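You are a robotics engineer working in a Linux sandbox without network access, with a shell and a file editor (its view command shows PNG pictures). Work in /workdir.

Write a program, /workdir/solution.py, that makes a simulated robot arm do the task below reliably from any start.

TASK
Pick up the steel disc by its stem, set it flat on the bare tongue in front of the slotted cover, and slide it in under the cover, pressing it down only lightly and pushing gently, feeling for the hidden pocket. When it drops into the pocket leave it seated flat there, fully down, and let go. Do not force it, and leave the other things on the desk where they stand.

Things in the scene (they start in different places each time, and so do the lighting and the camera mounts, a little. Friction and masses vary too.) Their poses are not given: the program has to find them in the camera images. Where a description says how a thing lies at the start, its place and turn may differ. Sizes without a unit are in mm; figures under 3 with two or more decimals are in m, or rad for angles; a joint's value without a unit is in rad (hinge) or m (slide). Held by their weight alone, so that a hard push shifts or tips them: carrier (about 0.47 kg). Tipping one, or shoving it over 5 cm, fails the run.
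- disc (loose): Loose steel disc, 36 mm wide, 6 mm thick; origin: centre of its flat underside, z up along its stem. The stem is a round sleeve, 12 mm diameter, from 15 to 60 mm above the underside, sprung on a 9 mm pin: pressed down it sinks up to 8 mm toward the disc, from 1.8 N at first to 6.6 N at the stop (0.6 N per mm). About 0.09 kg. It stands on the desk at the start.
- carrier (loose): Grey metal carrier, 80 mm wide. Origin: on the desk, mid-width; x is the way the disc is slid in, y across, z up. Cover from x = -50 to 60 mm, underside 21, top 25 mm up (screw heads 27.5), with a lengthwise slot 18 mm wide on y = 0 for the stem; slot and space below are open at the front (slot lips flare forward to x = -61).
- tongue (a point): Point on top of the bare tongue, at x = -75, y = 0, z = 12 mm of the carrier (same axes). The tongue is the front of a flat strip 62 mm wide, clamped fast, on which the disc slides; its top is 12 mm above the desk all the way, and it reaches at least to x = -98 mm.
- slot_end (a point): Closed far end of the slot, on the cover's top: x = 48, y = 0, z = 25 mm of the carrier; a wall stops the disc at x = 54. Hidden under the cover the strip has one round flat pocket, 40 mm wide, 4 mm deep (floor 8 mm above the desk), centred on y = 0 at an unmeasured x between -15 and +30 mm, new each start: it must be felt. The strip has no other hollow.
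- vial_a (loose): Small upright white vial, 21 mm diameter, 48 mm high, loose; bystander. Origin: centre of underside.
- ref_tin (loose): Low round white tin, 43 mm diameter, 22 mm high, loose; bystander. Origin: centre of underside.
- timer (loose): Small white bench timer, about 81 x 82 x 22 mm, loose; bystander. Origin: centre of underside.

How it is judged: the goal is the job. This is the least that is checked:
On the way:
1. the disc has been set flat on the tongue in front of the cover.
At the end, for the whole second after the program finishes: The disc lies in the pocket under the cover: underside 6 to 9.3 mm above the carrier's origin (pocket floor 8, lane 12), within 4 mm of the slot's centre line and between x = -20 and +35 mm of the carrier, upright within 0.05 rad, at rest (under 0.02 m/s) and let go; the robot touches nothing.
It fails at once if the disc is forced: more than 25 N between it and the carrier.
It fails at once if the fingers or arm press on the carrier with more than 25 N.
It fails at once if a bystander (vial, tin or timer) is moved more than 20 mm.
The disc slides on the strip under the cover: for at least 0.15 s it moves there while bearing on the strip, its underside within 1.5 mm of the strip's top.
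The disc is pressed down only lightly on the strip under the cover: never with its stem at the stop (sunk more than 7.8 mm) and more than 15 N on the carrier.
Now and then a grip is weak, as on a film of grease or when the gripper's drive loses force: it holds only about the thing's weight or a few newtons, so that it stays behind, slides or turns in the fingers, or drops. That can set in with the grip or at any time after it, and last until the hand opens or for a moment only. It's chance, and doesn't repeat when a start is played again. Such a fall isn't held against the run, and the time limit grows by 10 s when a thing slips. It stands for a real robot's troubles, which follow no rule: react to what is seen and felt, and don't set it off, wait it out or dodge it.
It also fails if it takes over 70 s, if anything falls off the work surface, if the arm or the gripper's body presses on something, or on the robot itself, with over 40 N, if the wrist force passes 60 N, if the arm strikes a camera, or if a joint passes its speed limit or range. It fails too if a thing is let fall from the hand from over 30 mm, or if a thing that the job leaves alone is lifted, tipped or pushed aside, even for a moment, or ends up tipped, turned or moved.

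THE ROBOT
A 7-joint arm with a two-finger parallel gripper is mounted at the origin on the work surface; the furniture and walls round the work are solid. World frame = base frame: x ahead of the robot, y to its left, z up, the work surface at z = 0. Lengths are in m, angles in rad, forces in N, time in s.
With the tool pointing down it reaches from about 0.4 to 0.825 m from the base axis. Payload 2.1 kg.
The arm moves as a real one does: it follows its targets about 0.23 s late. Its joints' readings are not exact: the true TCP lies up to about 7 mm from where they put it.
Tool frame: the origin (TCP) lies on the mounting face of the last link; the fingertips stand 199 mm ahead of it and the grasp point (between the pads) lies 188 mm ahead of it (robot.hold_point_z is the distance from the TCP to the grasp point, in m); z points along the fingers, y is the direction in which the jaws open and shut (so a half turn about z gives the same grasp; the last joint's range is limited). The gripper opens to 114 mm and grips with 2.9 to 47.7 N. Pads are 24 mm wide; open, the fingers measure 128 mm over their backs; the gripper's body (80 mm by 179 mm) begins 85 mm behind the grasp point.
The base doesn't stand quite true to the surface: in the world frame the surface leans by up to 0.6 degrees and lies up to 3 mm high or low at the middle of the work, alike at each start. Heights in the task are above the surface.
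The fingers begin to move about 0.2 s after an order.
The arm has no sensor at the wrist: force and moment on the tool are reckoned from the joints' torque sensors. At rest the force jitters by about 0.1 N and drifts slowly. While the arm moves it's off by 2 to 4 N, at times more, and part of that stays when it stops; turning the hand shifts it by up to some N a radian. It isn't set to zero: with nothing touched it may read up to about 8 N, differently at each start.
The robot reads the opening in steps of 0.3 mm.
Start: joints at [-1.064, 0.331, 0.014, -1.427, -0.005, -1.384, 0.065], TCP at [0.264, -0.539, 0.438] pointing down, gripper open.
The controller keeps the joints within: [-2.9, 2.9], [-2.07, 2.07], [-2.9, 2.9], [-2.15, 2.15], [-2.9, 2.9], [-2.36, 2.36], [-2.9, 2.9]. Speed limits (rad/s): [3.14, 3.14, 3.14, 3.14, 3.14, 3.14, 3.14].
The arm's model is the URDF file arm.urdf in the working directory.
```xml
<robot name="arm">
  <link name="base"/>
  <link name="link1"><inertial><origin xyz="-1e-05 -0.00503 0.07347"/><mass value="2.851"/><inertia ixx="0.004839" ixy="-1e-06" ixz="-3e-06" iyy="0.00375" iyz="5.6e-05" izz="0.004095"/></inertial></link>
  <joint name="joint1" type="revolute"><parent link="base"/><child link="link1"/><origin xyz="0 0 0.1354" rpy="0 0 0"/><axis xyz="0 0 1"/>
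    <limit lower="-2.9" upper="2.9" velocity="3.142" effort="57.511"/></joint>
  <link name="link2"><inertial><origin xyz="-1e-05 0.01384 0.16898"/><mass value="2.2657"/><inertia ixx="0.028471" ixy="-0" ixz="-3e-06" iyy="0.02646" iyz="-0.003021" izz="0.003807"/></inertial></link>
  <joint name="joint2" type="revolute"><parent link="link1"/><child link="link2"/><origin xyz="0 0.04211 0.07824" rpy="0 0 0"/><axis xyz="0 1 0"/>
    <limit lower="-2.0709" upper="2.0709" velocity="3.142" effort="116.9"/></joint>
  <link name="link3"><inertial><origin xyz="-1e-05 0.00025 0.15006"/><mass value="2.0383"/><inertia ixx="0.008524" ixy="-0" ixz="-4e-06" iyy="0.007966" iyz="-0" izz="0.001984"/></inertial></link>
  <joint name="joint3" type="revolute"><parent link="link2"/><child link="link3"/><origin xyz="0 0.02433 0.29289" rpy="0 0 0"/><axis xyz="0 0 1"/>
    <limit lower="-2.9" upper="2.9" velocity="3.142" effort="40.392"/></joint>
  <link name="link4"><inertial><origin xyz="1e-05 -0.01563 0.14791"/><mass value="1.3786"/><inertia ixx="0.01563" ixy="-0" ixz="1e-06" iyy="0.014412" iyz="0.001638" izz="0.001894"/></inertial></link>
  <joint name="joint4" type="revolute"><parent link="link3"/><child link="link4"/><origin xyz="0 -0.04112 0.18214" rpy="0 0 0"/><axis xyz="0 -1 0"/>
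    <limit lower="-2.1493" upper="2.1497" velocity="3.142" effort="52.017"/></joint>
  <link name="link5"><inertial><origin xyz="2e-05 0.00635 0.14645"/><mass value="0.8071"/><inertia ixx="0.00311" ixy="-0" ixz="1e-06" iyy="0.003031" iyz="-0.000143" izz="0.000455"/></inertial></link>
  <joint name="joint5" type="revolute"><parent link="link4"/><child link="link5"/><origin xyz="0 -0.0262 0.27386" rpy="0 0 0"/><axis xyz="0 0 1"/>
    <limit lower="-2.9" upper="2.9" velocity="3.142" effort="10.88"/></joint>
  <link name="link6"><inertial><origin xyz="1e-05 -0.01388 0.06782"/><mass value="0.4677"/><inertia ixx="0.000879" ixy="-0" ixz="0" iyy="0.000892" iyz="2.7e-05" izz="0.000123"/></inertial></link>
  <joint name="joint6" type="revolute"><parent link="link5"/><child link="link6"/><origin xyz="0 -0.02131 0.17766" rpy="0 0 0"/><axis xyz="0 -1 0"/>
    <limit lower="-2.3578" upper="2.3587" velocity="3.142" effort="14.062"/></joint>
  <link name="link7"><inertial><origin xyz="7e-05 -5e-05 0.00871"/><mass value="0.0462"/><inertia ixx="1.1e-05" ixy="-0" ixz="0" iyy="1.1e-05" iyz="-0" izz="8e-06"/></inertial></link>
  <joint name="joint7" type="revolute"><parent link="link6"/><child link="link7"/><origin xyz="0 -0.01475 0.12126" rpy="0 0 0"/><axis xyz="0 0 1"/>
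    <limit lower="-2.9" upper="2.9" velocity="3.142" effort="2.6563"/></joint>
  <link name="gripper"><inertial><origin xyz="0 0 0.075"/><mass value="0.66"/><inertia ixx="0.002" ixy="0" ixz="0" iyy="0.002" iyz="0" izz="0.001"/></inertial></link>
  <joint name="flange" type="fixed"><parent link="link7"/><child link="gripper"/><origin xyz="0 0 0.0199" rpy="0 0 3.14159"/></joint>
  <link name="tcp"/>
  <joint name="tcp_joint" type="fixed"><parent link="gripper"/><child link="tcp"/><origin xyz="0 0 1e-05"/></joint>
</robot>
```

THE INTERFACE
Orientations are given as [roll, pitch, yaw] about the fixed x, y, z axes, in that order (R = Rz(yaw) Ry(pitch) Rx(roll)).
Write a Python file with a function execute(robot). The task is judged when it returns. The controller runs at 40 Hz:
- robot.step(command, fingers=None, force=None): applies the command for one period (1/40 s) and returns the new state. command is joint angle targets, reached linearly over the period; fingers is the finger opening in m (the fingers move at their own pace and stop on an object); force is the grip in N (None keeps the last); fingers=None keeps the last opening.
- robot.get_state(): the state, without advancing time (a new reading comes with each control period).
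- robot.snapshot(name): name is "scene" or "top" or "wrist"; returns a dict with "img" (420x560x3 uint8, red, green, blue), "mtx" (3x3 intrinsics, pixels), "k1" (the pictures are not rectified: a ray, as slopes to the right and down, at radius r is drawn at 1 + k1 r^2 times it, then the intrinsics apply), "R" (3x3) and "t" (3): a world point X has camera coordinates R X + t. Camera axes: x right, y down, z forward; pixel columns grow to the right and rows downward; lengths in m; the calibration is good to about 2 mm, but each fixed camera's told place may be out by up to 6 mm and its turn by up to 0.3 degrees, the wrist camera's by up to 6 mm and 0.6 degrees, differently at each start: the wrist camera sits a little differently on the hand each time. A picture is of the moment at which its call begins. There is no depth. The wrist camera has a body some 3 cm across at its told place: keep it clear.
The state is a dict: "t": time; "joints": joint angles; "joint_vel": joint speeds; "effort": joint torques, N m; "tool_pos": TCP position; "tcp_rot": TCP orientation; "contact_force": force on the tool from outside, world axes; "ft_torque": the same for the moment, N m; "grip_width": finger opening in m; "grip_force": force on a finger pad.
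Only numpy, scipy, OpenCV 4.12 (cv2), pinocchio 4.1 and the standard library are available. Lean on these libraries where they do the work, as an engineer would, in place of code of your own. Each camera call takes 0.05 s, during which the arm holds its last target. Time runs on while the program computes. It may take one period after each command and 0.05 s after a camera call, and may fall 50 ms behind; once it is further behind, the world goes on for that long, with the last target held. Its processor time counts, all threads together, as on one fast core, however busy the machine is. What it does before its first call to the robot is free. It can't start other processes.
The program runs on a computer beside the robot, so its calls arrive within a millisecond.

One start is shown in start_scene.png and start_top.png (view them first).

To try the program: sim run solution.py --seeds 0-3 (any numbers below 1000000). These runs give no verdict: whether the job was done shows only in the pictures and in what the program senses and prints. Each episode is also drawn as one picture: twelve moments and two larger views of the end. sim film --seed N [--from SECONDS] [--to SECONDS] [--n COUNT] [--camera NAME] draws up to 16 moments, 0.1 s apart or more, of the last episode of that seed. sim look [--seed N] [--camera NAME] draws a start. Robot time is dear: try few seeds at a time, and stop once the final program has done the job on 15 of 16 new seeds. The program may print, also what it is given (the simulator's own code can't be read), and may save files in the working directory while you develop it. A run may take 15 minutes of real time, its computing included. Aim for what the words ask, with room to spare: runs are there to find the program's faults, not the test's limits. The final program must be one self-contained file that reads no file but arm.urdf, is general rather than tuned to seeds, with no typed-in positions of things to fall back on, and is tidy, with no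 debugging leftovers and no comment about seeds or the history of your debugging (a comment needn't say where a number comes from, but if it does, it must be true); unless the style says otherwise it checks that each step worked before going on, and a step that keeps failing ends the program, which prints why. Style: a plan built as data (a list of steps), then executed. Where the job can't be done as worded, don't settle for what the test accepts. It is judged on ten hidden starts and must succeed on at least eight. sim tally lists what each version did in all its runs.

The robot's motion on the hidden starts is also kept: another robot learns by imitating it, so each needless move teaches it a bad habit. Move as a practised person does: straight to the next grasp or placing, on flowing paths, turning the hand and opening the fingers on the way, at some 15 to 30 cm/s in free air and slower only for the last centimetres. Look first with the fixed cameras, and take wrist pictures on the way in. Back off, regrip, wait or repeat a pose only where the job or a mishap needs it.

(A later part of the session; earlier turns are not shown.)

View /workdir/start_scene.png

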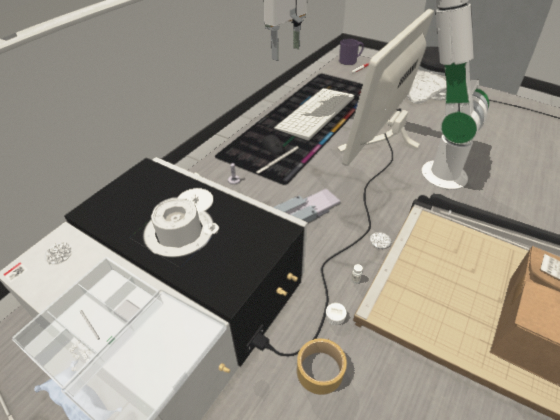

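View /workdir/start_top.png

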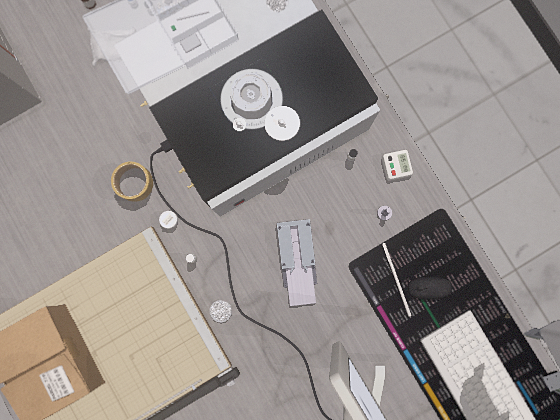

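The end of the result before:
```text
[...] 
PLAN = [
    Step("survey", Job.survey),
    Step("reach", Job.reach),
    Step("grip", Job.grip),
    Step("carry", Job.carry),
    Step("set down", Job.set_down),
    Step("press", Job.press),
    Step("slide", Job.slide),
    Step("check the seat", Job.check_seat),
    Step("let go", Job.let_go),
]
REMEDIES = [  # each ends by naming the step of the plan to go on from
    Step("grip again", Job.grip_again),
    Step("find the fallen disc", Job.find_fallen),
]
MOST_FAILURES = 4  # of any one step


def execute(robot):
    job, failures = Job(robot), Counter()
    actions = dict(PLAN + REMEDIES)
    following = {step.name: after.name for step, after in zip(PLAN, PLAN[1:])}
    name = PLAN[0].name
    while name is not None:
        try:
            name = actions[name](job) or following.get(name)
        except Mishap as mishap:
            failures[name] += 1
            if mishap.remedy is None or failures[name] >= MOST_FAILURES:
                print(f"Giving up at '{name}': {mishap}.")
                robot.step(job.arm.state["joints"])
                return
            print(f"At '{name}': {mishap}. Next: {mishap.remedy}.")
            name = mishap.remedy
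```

```bash
cd /workdir && md5sum solution.py && sim run solution.py --seeds 1003 && sim run solution.py --seeds 2000-2003
```

```text
3e85ac323a2128e3d7a914c853df7d51  solution.py
seed 1003: ran (13.67 s)
  peaks (forces smoothed over 0.04 s; joint_speed as a share of its limit): {'wrist_N': 5.3, 'joint_speed': 0.28}
  printed:
    The disc is seated at x = 12 mm of the carrier.
seed 1003 drawn, picture: /workdir/pics/film_47_1003.png
1 run
seed 2000: ran (15.15 s, 0.05 s of it while the program computed)
  peaks (forces smoothed over 0.04 s; joint_speed as a share of its limit): {'wrist_N': 5.34, 'joint_speed': 0.23}
  printed:
    The disc is seated at x = 26 mm of the carrier.
seed 2001: ran (13.82 s, 0.05 s of it while the program computed)
  peaks (forces smoothed over 0.04 s; joint_speed as a share of its limit): {'wrist_N': 5.11, 'joint_speed': 0.28}
  printed:
    The disc is seated at x = 9 mm of the carrier.
seed 2002: ran (13.47 s, 0.05 s of it while the program computed)
  peaks (forces smoothed over 0.04 s; joint_speed as a share of its limit): {'wrist_N': 5.39, 'joint_speed': 0.32}
  printed:
    The disc is seated at x = 16 mm of the carrier.
seed 2003: ran (15.11 s, 0.06 s of it while the program computed)
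  peaks (forces smoothed over 0.04 s; joint_speed as a share of its limit): {'wrist_N': 5.16, 'joint_speed': 0.29}
  printed:
    The disc is seated at x = 29 mm of the carrier.
seed 2000 drawn, picture: /workdir/pics/film_51_2000.png
seed 2001 drawn, picture: /workdir/pics/film_51_2001.png
seed 2002 drawn, picture: /workdir/pics/film_51_2002.png
seed 2003 drawn, picture: /workdir/pics/film_51_2003.png
4 run
```

View /workdir/pics/film_51_2003.png

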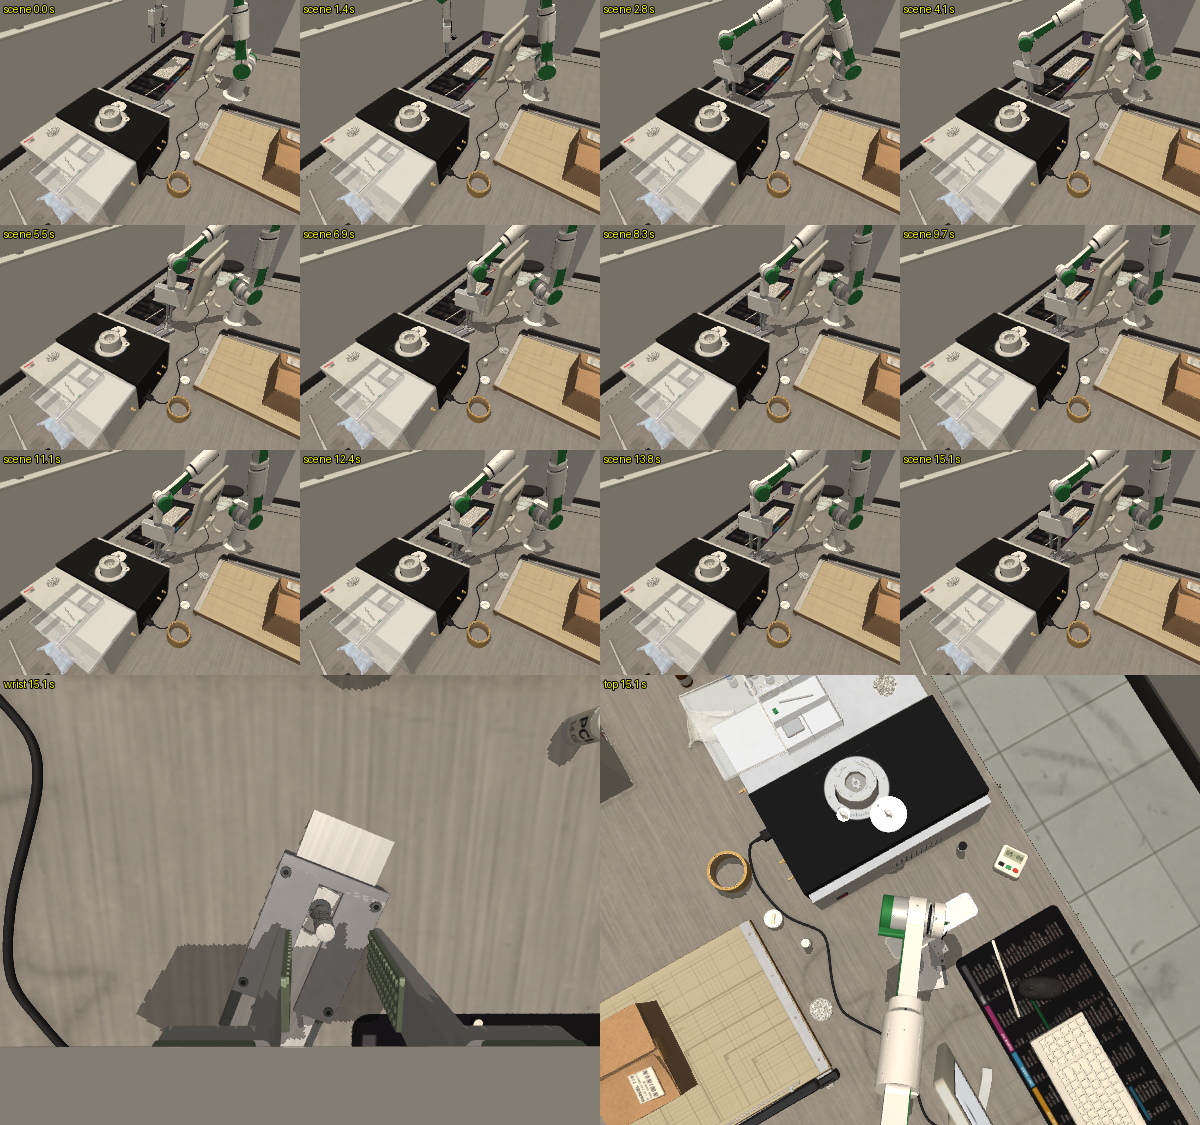

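```bash
cd /workdir && sim run solution.py --seeds 2004-2007
```

```text
seed 2004: ran (13.45 s, 0.05 s of it while the program computed)
  peaks (forces smoothed over 0.04 s; joint_speed as a share of its limit): {'wrist_N': 5.03, 'joint_speed': 0.27}
  printed:
    The disc is seated at x = 9 mm of the carrier.
seed 2005: ran (12.6 s)
  peaks (forces smoothed over 0.04 s; joint_speed as a share of its limit): {'wrist_N': 5.25, 'joint_speed': 0.26}
  printed:
    The disc is seated at x = -15 mm of the carrier.
seed 2006: ran (12.7 s)
  peaks (forces smoothed over 0.04 s; joint_speed as a share of its limit): {'wrist_N': 5.1, 'joint_speed': 0.25}
  printed:
    The disc is seated at x = -3 mm of the carrier.
seed 2007: ran (13.02 s)
  peaks (forces smoothed over 0.04 s; joint_speed as a share of its limit): {'wrist_N': 5.27, 'joint_speed': 0.3}
  printed:
    The disc is seated at x = 4 mm of the carrier.
seed 2004 drawn, picture: /workdir/pics/film_55_2004.png
seed 2005 drawn, picture: /workdir/pics/film_55_2005.png
seed 2006 drawn, picture: /workdir/pics/film_55_2006.png
seed 2007 drawn, picture: /workdir/pics/film_55_2007.png
4 run
```

View /workdir/pics/film_55_2005.png

```bash
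cd /workdir && sim run solution.py --seeds 2008-2011
```

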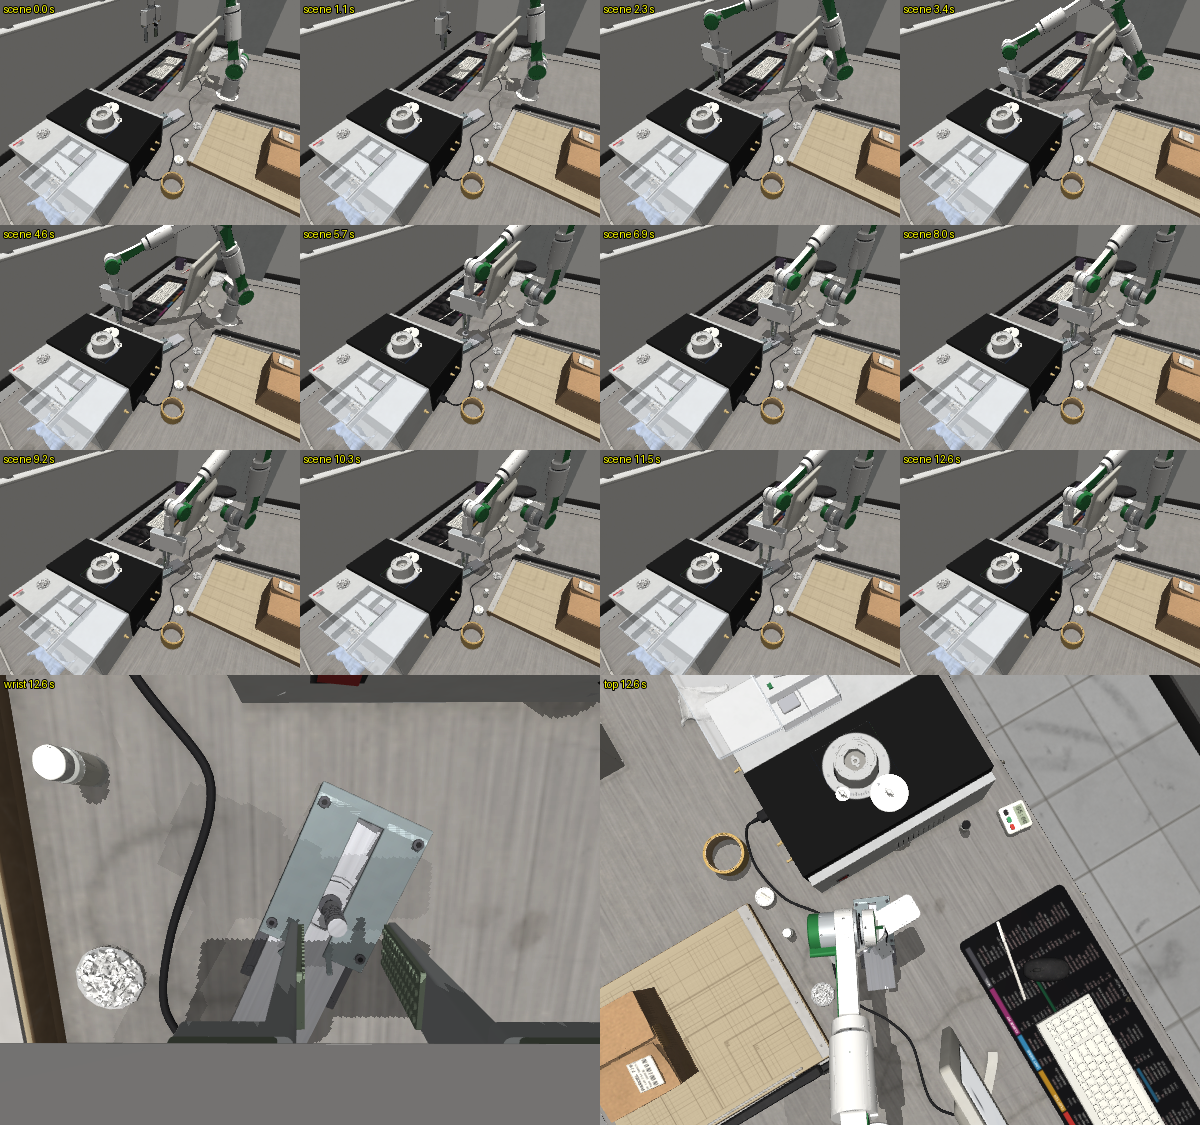

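```text
seed 2008: ran (12.32 s)
  peaks (forces smoothed over 0.04 s; joint_speed as a share of its limit): {'wrist_N': 5.24, 'joint_speed': 0.28}
  printed:
    The disc is seated at x = 0 mm of the carrier.
seed 2009: ran (13.0 s)
  peaks (forces smoothed over 0.04 s; joint_speed as a share of its limit): {'wrist_N': 5.27, 'joint_speed': 0.24}
  printed:
    The disc is seated at x = -0 mm of the carrier.
seed 2010: ran (12.82 s)
  peaks (forces smoothed over 0.04 s; joint_speed as a share of its limit): {'wrist_N': 5.16, 'joint_speed': 0.35}
  printed:
    The disc is seated at x = -1 mm of the carrier.
seed 2011: ran (14.17 s, 0.05 s of it while the program computed)
  peaks (forces smoothed over 0.04 s; joint_speed as a share of its limit): {'wrist_N': 5.06, 'joint_speed': 0.25}
  printed:
    The disc is seated at x = 14 mm of the carrier.
seed 2008 drawn, picture: /workdir/pics/film_59_2008.png
seed 2009 drawn, picture: /workdir/pics/film_59_2009.png
seed 2010 drawn, picture: /workdir/pics/film_59_2010.png
seed 2011 drawn, picture: /workdir/pics/film_59_2011.png
4 run
```

```bash
cd /workdir && sim run solution.py --seeds 2012-2015; md5sum solution.py; sim tally
```

```text
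seed 2012: ran (12.98 s, 0.06 s of it while the program computed)
  peaks (forces smoothed over 0.04 s; joint_speed as a share of its limit): {'wrist_N': 5.35, 'joint_speed': 0.31}
  printed:
    The disc is seated at x = 10 mm of the carrier.
seed 2013: ran (13.97 s)
  peaks (forces smoothed over 0.04 s; joint_speed as a share of its limit): {'wrist_N': 5.3, 'joint_speed': 0.27}
  printed:
    The disc is seated at x = 22 mm of the carrier.
seed 2014: ran (13.55 s)
  peaks (forces smoothed over 0.04 s; joint_speed as a share of its limit): {'wrist_N': 5.26, 'joint_speed': 0.29}
  printed:
    The disc is seated at x = 6 mm of the carrier.
seed 2015: ran (12.03 s, 0.06 s of it while the program computed)
  peaks (forces smoothed over 0.04 s; joint_speed as a share of its limit): {'wrist_N': 5.23, 'joint_speed': 0.22}
  printed:
    The disc is seated at x = -15 mm of the carrier.
seed 2012 drawn, picture: /workdir/pics/film_63_2012.png
seed 2013 drawn, picture: /workdir/pics/film_63_2013.png
seed 2014 drawn, picture: /workdir/pics/film_63_2014.png
seed 2015 drawn, picture: /workdir/pics/film_63_2015.png
4 run
3e85ac323a2128e3d7a914c853df7d51  solution.py
versions 1-6: 21 runs
version 7, dev.py: 1 runs, on seeds 8; peak wrist force 5 N, highest fall 0 mm, largest shift of a thing to be left alone 0 mm
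version 8, dev.py: 1 runs, on seeds 9; peak wrist force 5 N, highest fall 0 mm, largest shift of a thing to be left alone 0 mm
version 9, dev.py: 1 runs, on seeds 7; peak wrist force 2 N, highest fall 20 mm, largest shift of a thing to be left alone 0 mm
version 10, dev.py: 1 runs, on seeds 8; peak wrist force 5 N, highest fall 0 mm, largest shift of a thing to be left alone 0 mm
version 11, dev.py: 8 runs, on seeds 20-27; peak wrist force 5 N, highest fall 0 mm, largest shift of a thing to be left alone 0 mm
version 12, dev.py: 1 runs, on seeds 7; peak wrist force 5 N, highest fall 14 mm, largest shift of a thing to be left alone 0 mm
version 13, dev.py: 1 runs, on seeds 7; peak wrist force 5 N, highest fall 13 mm, largest shift of a thing to be left alone 0 mm
version 14, solution.py: 8 runs, on seeds 77,274,288,1000-1004; peak wrist force 5 N, highest fall 0 mm, largest shift of a thing to be left alone 0 mm
version 15, dev.py: 1 runs, on seeds 1003; peak wrist force 5 N, highest fall 0 mm, largest shift of a thing to be left alone 0 mm
version 16, dev.py: 1 runs, on seeds 1003; peak wrist force 5 N, highest fall 0 mm, largest shift of a thing to be left alone 0 mm
version 17, dev.py: 1 runs, on seeds 1003; peak wrist force 5 N, highest fall 0 mm, largest shift of a thing to be left alone 0 mm
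version 18, solution.py as it stands: 17 runs, on seeds 1003,2000-2015; peak wrist force 5 N, highest fall 0 mm, largest shift of a thing to be left alone 0 mm
```

```bash
cd /workdir && python3 -c "
import cv2,glob,numpy as np
t=[]
for s in range(2000,2016):
    im=cv2.imread(sorted(glob.glob(f'pics/film_*_{s}.png'))[-1])
    c=cv2.resize(im[675+165:675+295,265:395],(390,390),interpolation=cv2.INTER_CUBIC)
    cv2.putText(c,str(s),(5,25),0,0.8,(0,255,255),2); t.append(c)
cv2.imwrite('ends.png',np.vstack([np.hstack(t[i:i+4]) for i in range(0,16,4)]))"; sim tally --help 2>&1 | head
```

View /workdir/ends.png

```text
usage: sim tally [-h] [program]

positional arguments:
  program

options:
  -h, --help  show this help message and exit
```

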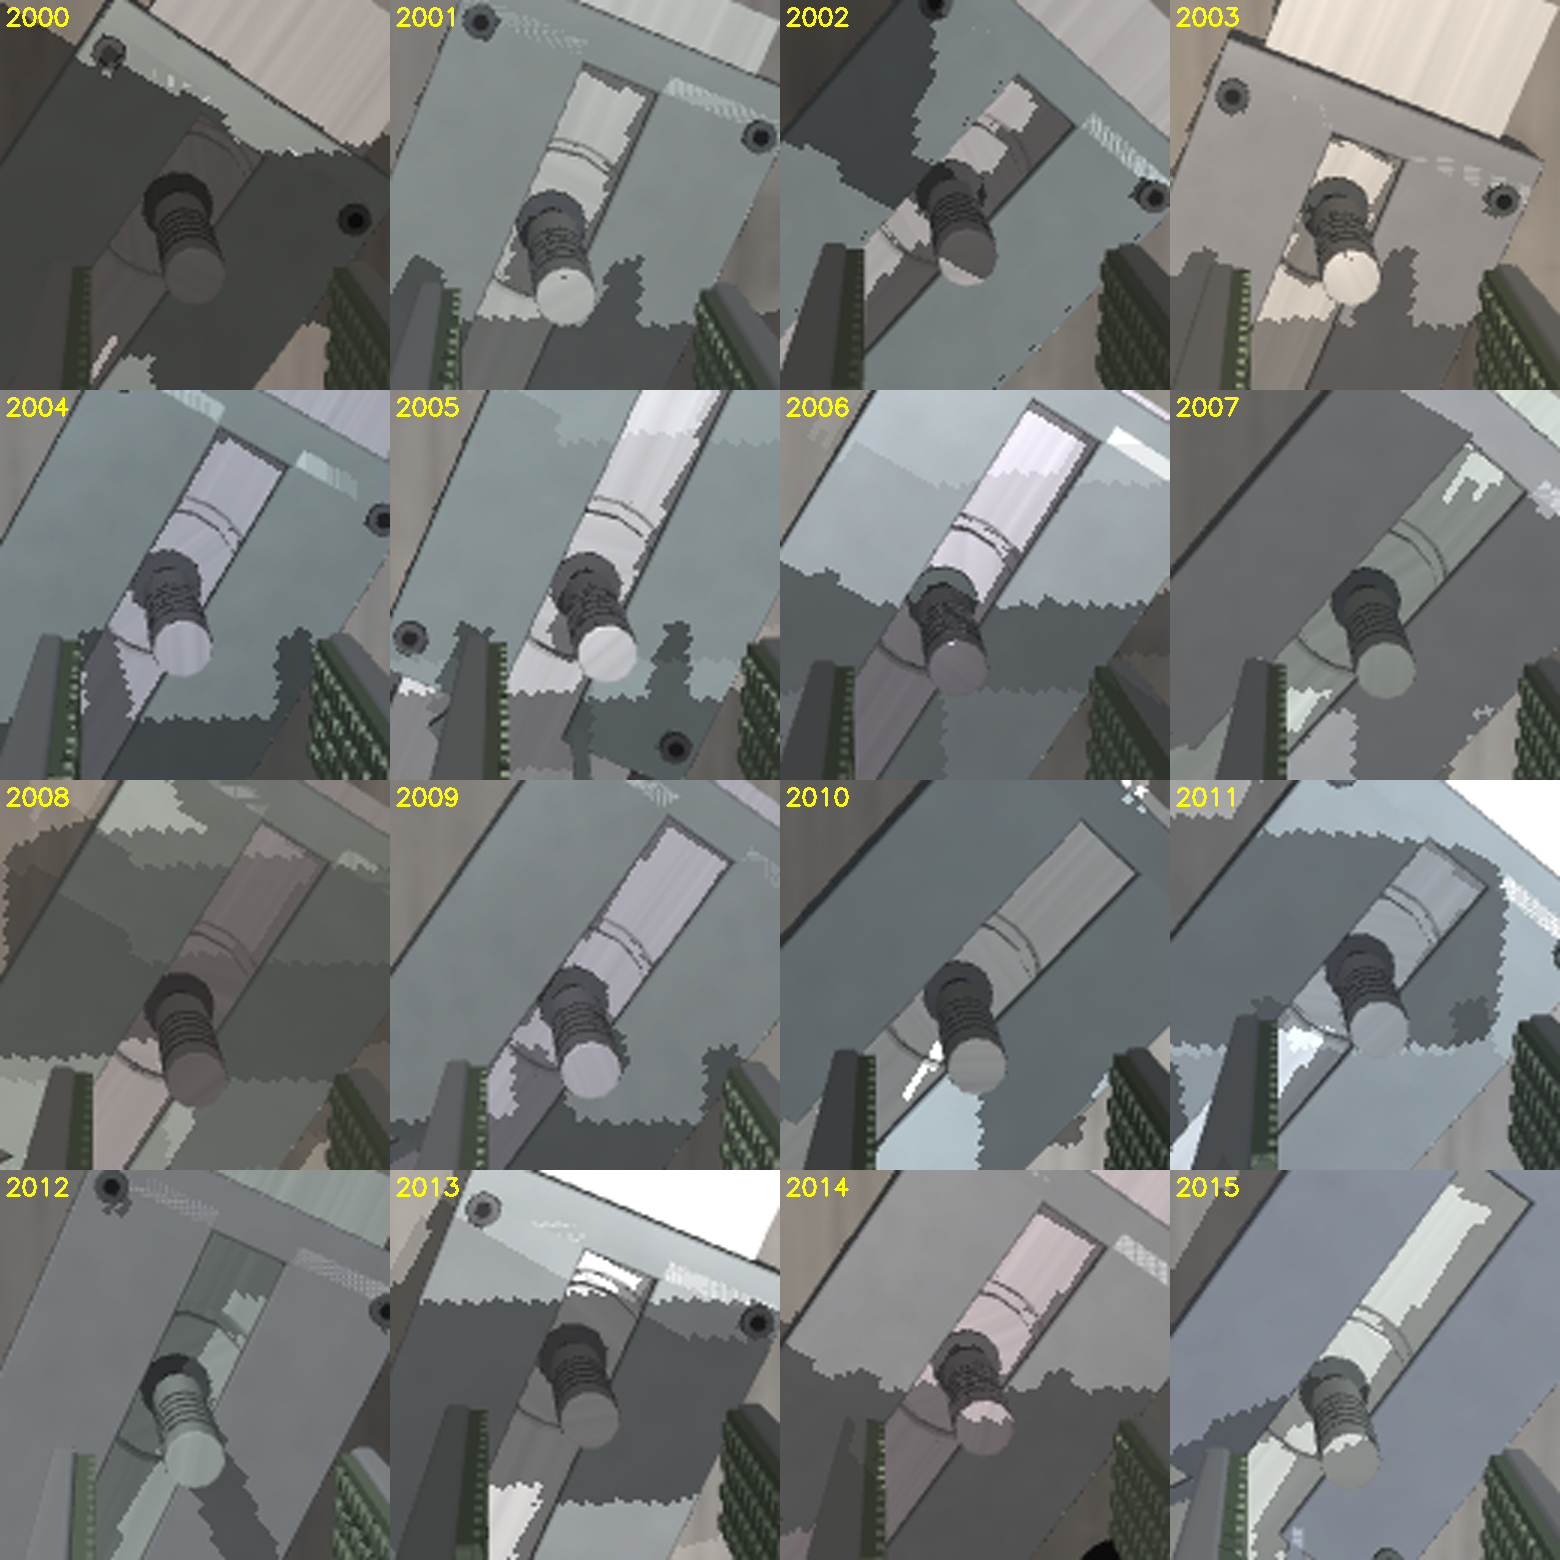

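```bash
cd /workdir && sim film --seed 2012 --from 10.6 --to 12.9 --n 12 --camera wrist; python3 -c "
import cv2,glob,numpy as np
t=[]
for s in (2012,2007):
    im=cv2.imread(sorted(glob.glob(f'pics/film_*_{s}.png'),key=lambda f:int(f.split('_')[1]))[0])
    c=im[675+190:675+280,280:370].astype(float); c=np.clip((c-40)*2.2,0,255).astype('u1')
    t.append(cv2.resize(c,(720,720),interpolation=cv2.INTER_LANCZOS4))
cv2.imwrite('ends.png',np.hstack(t))"
```

View /workdir/ends.png

```text
picture: /workdir/pics/part_0_2012.png
```

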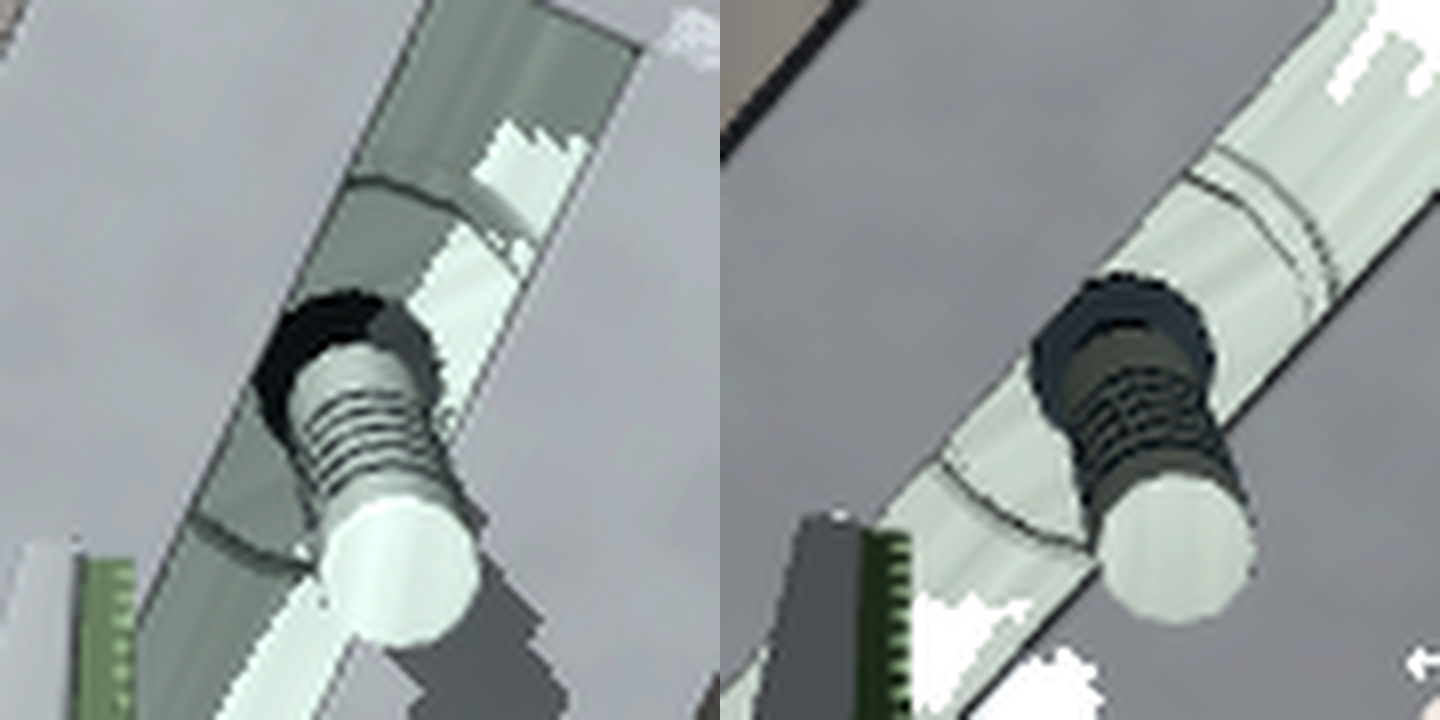

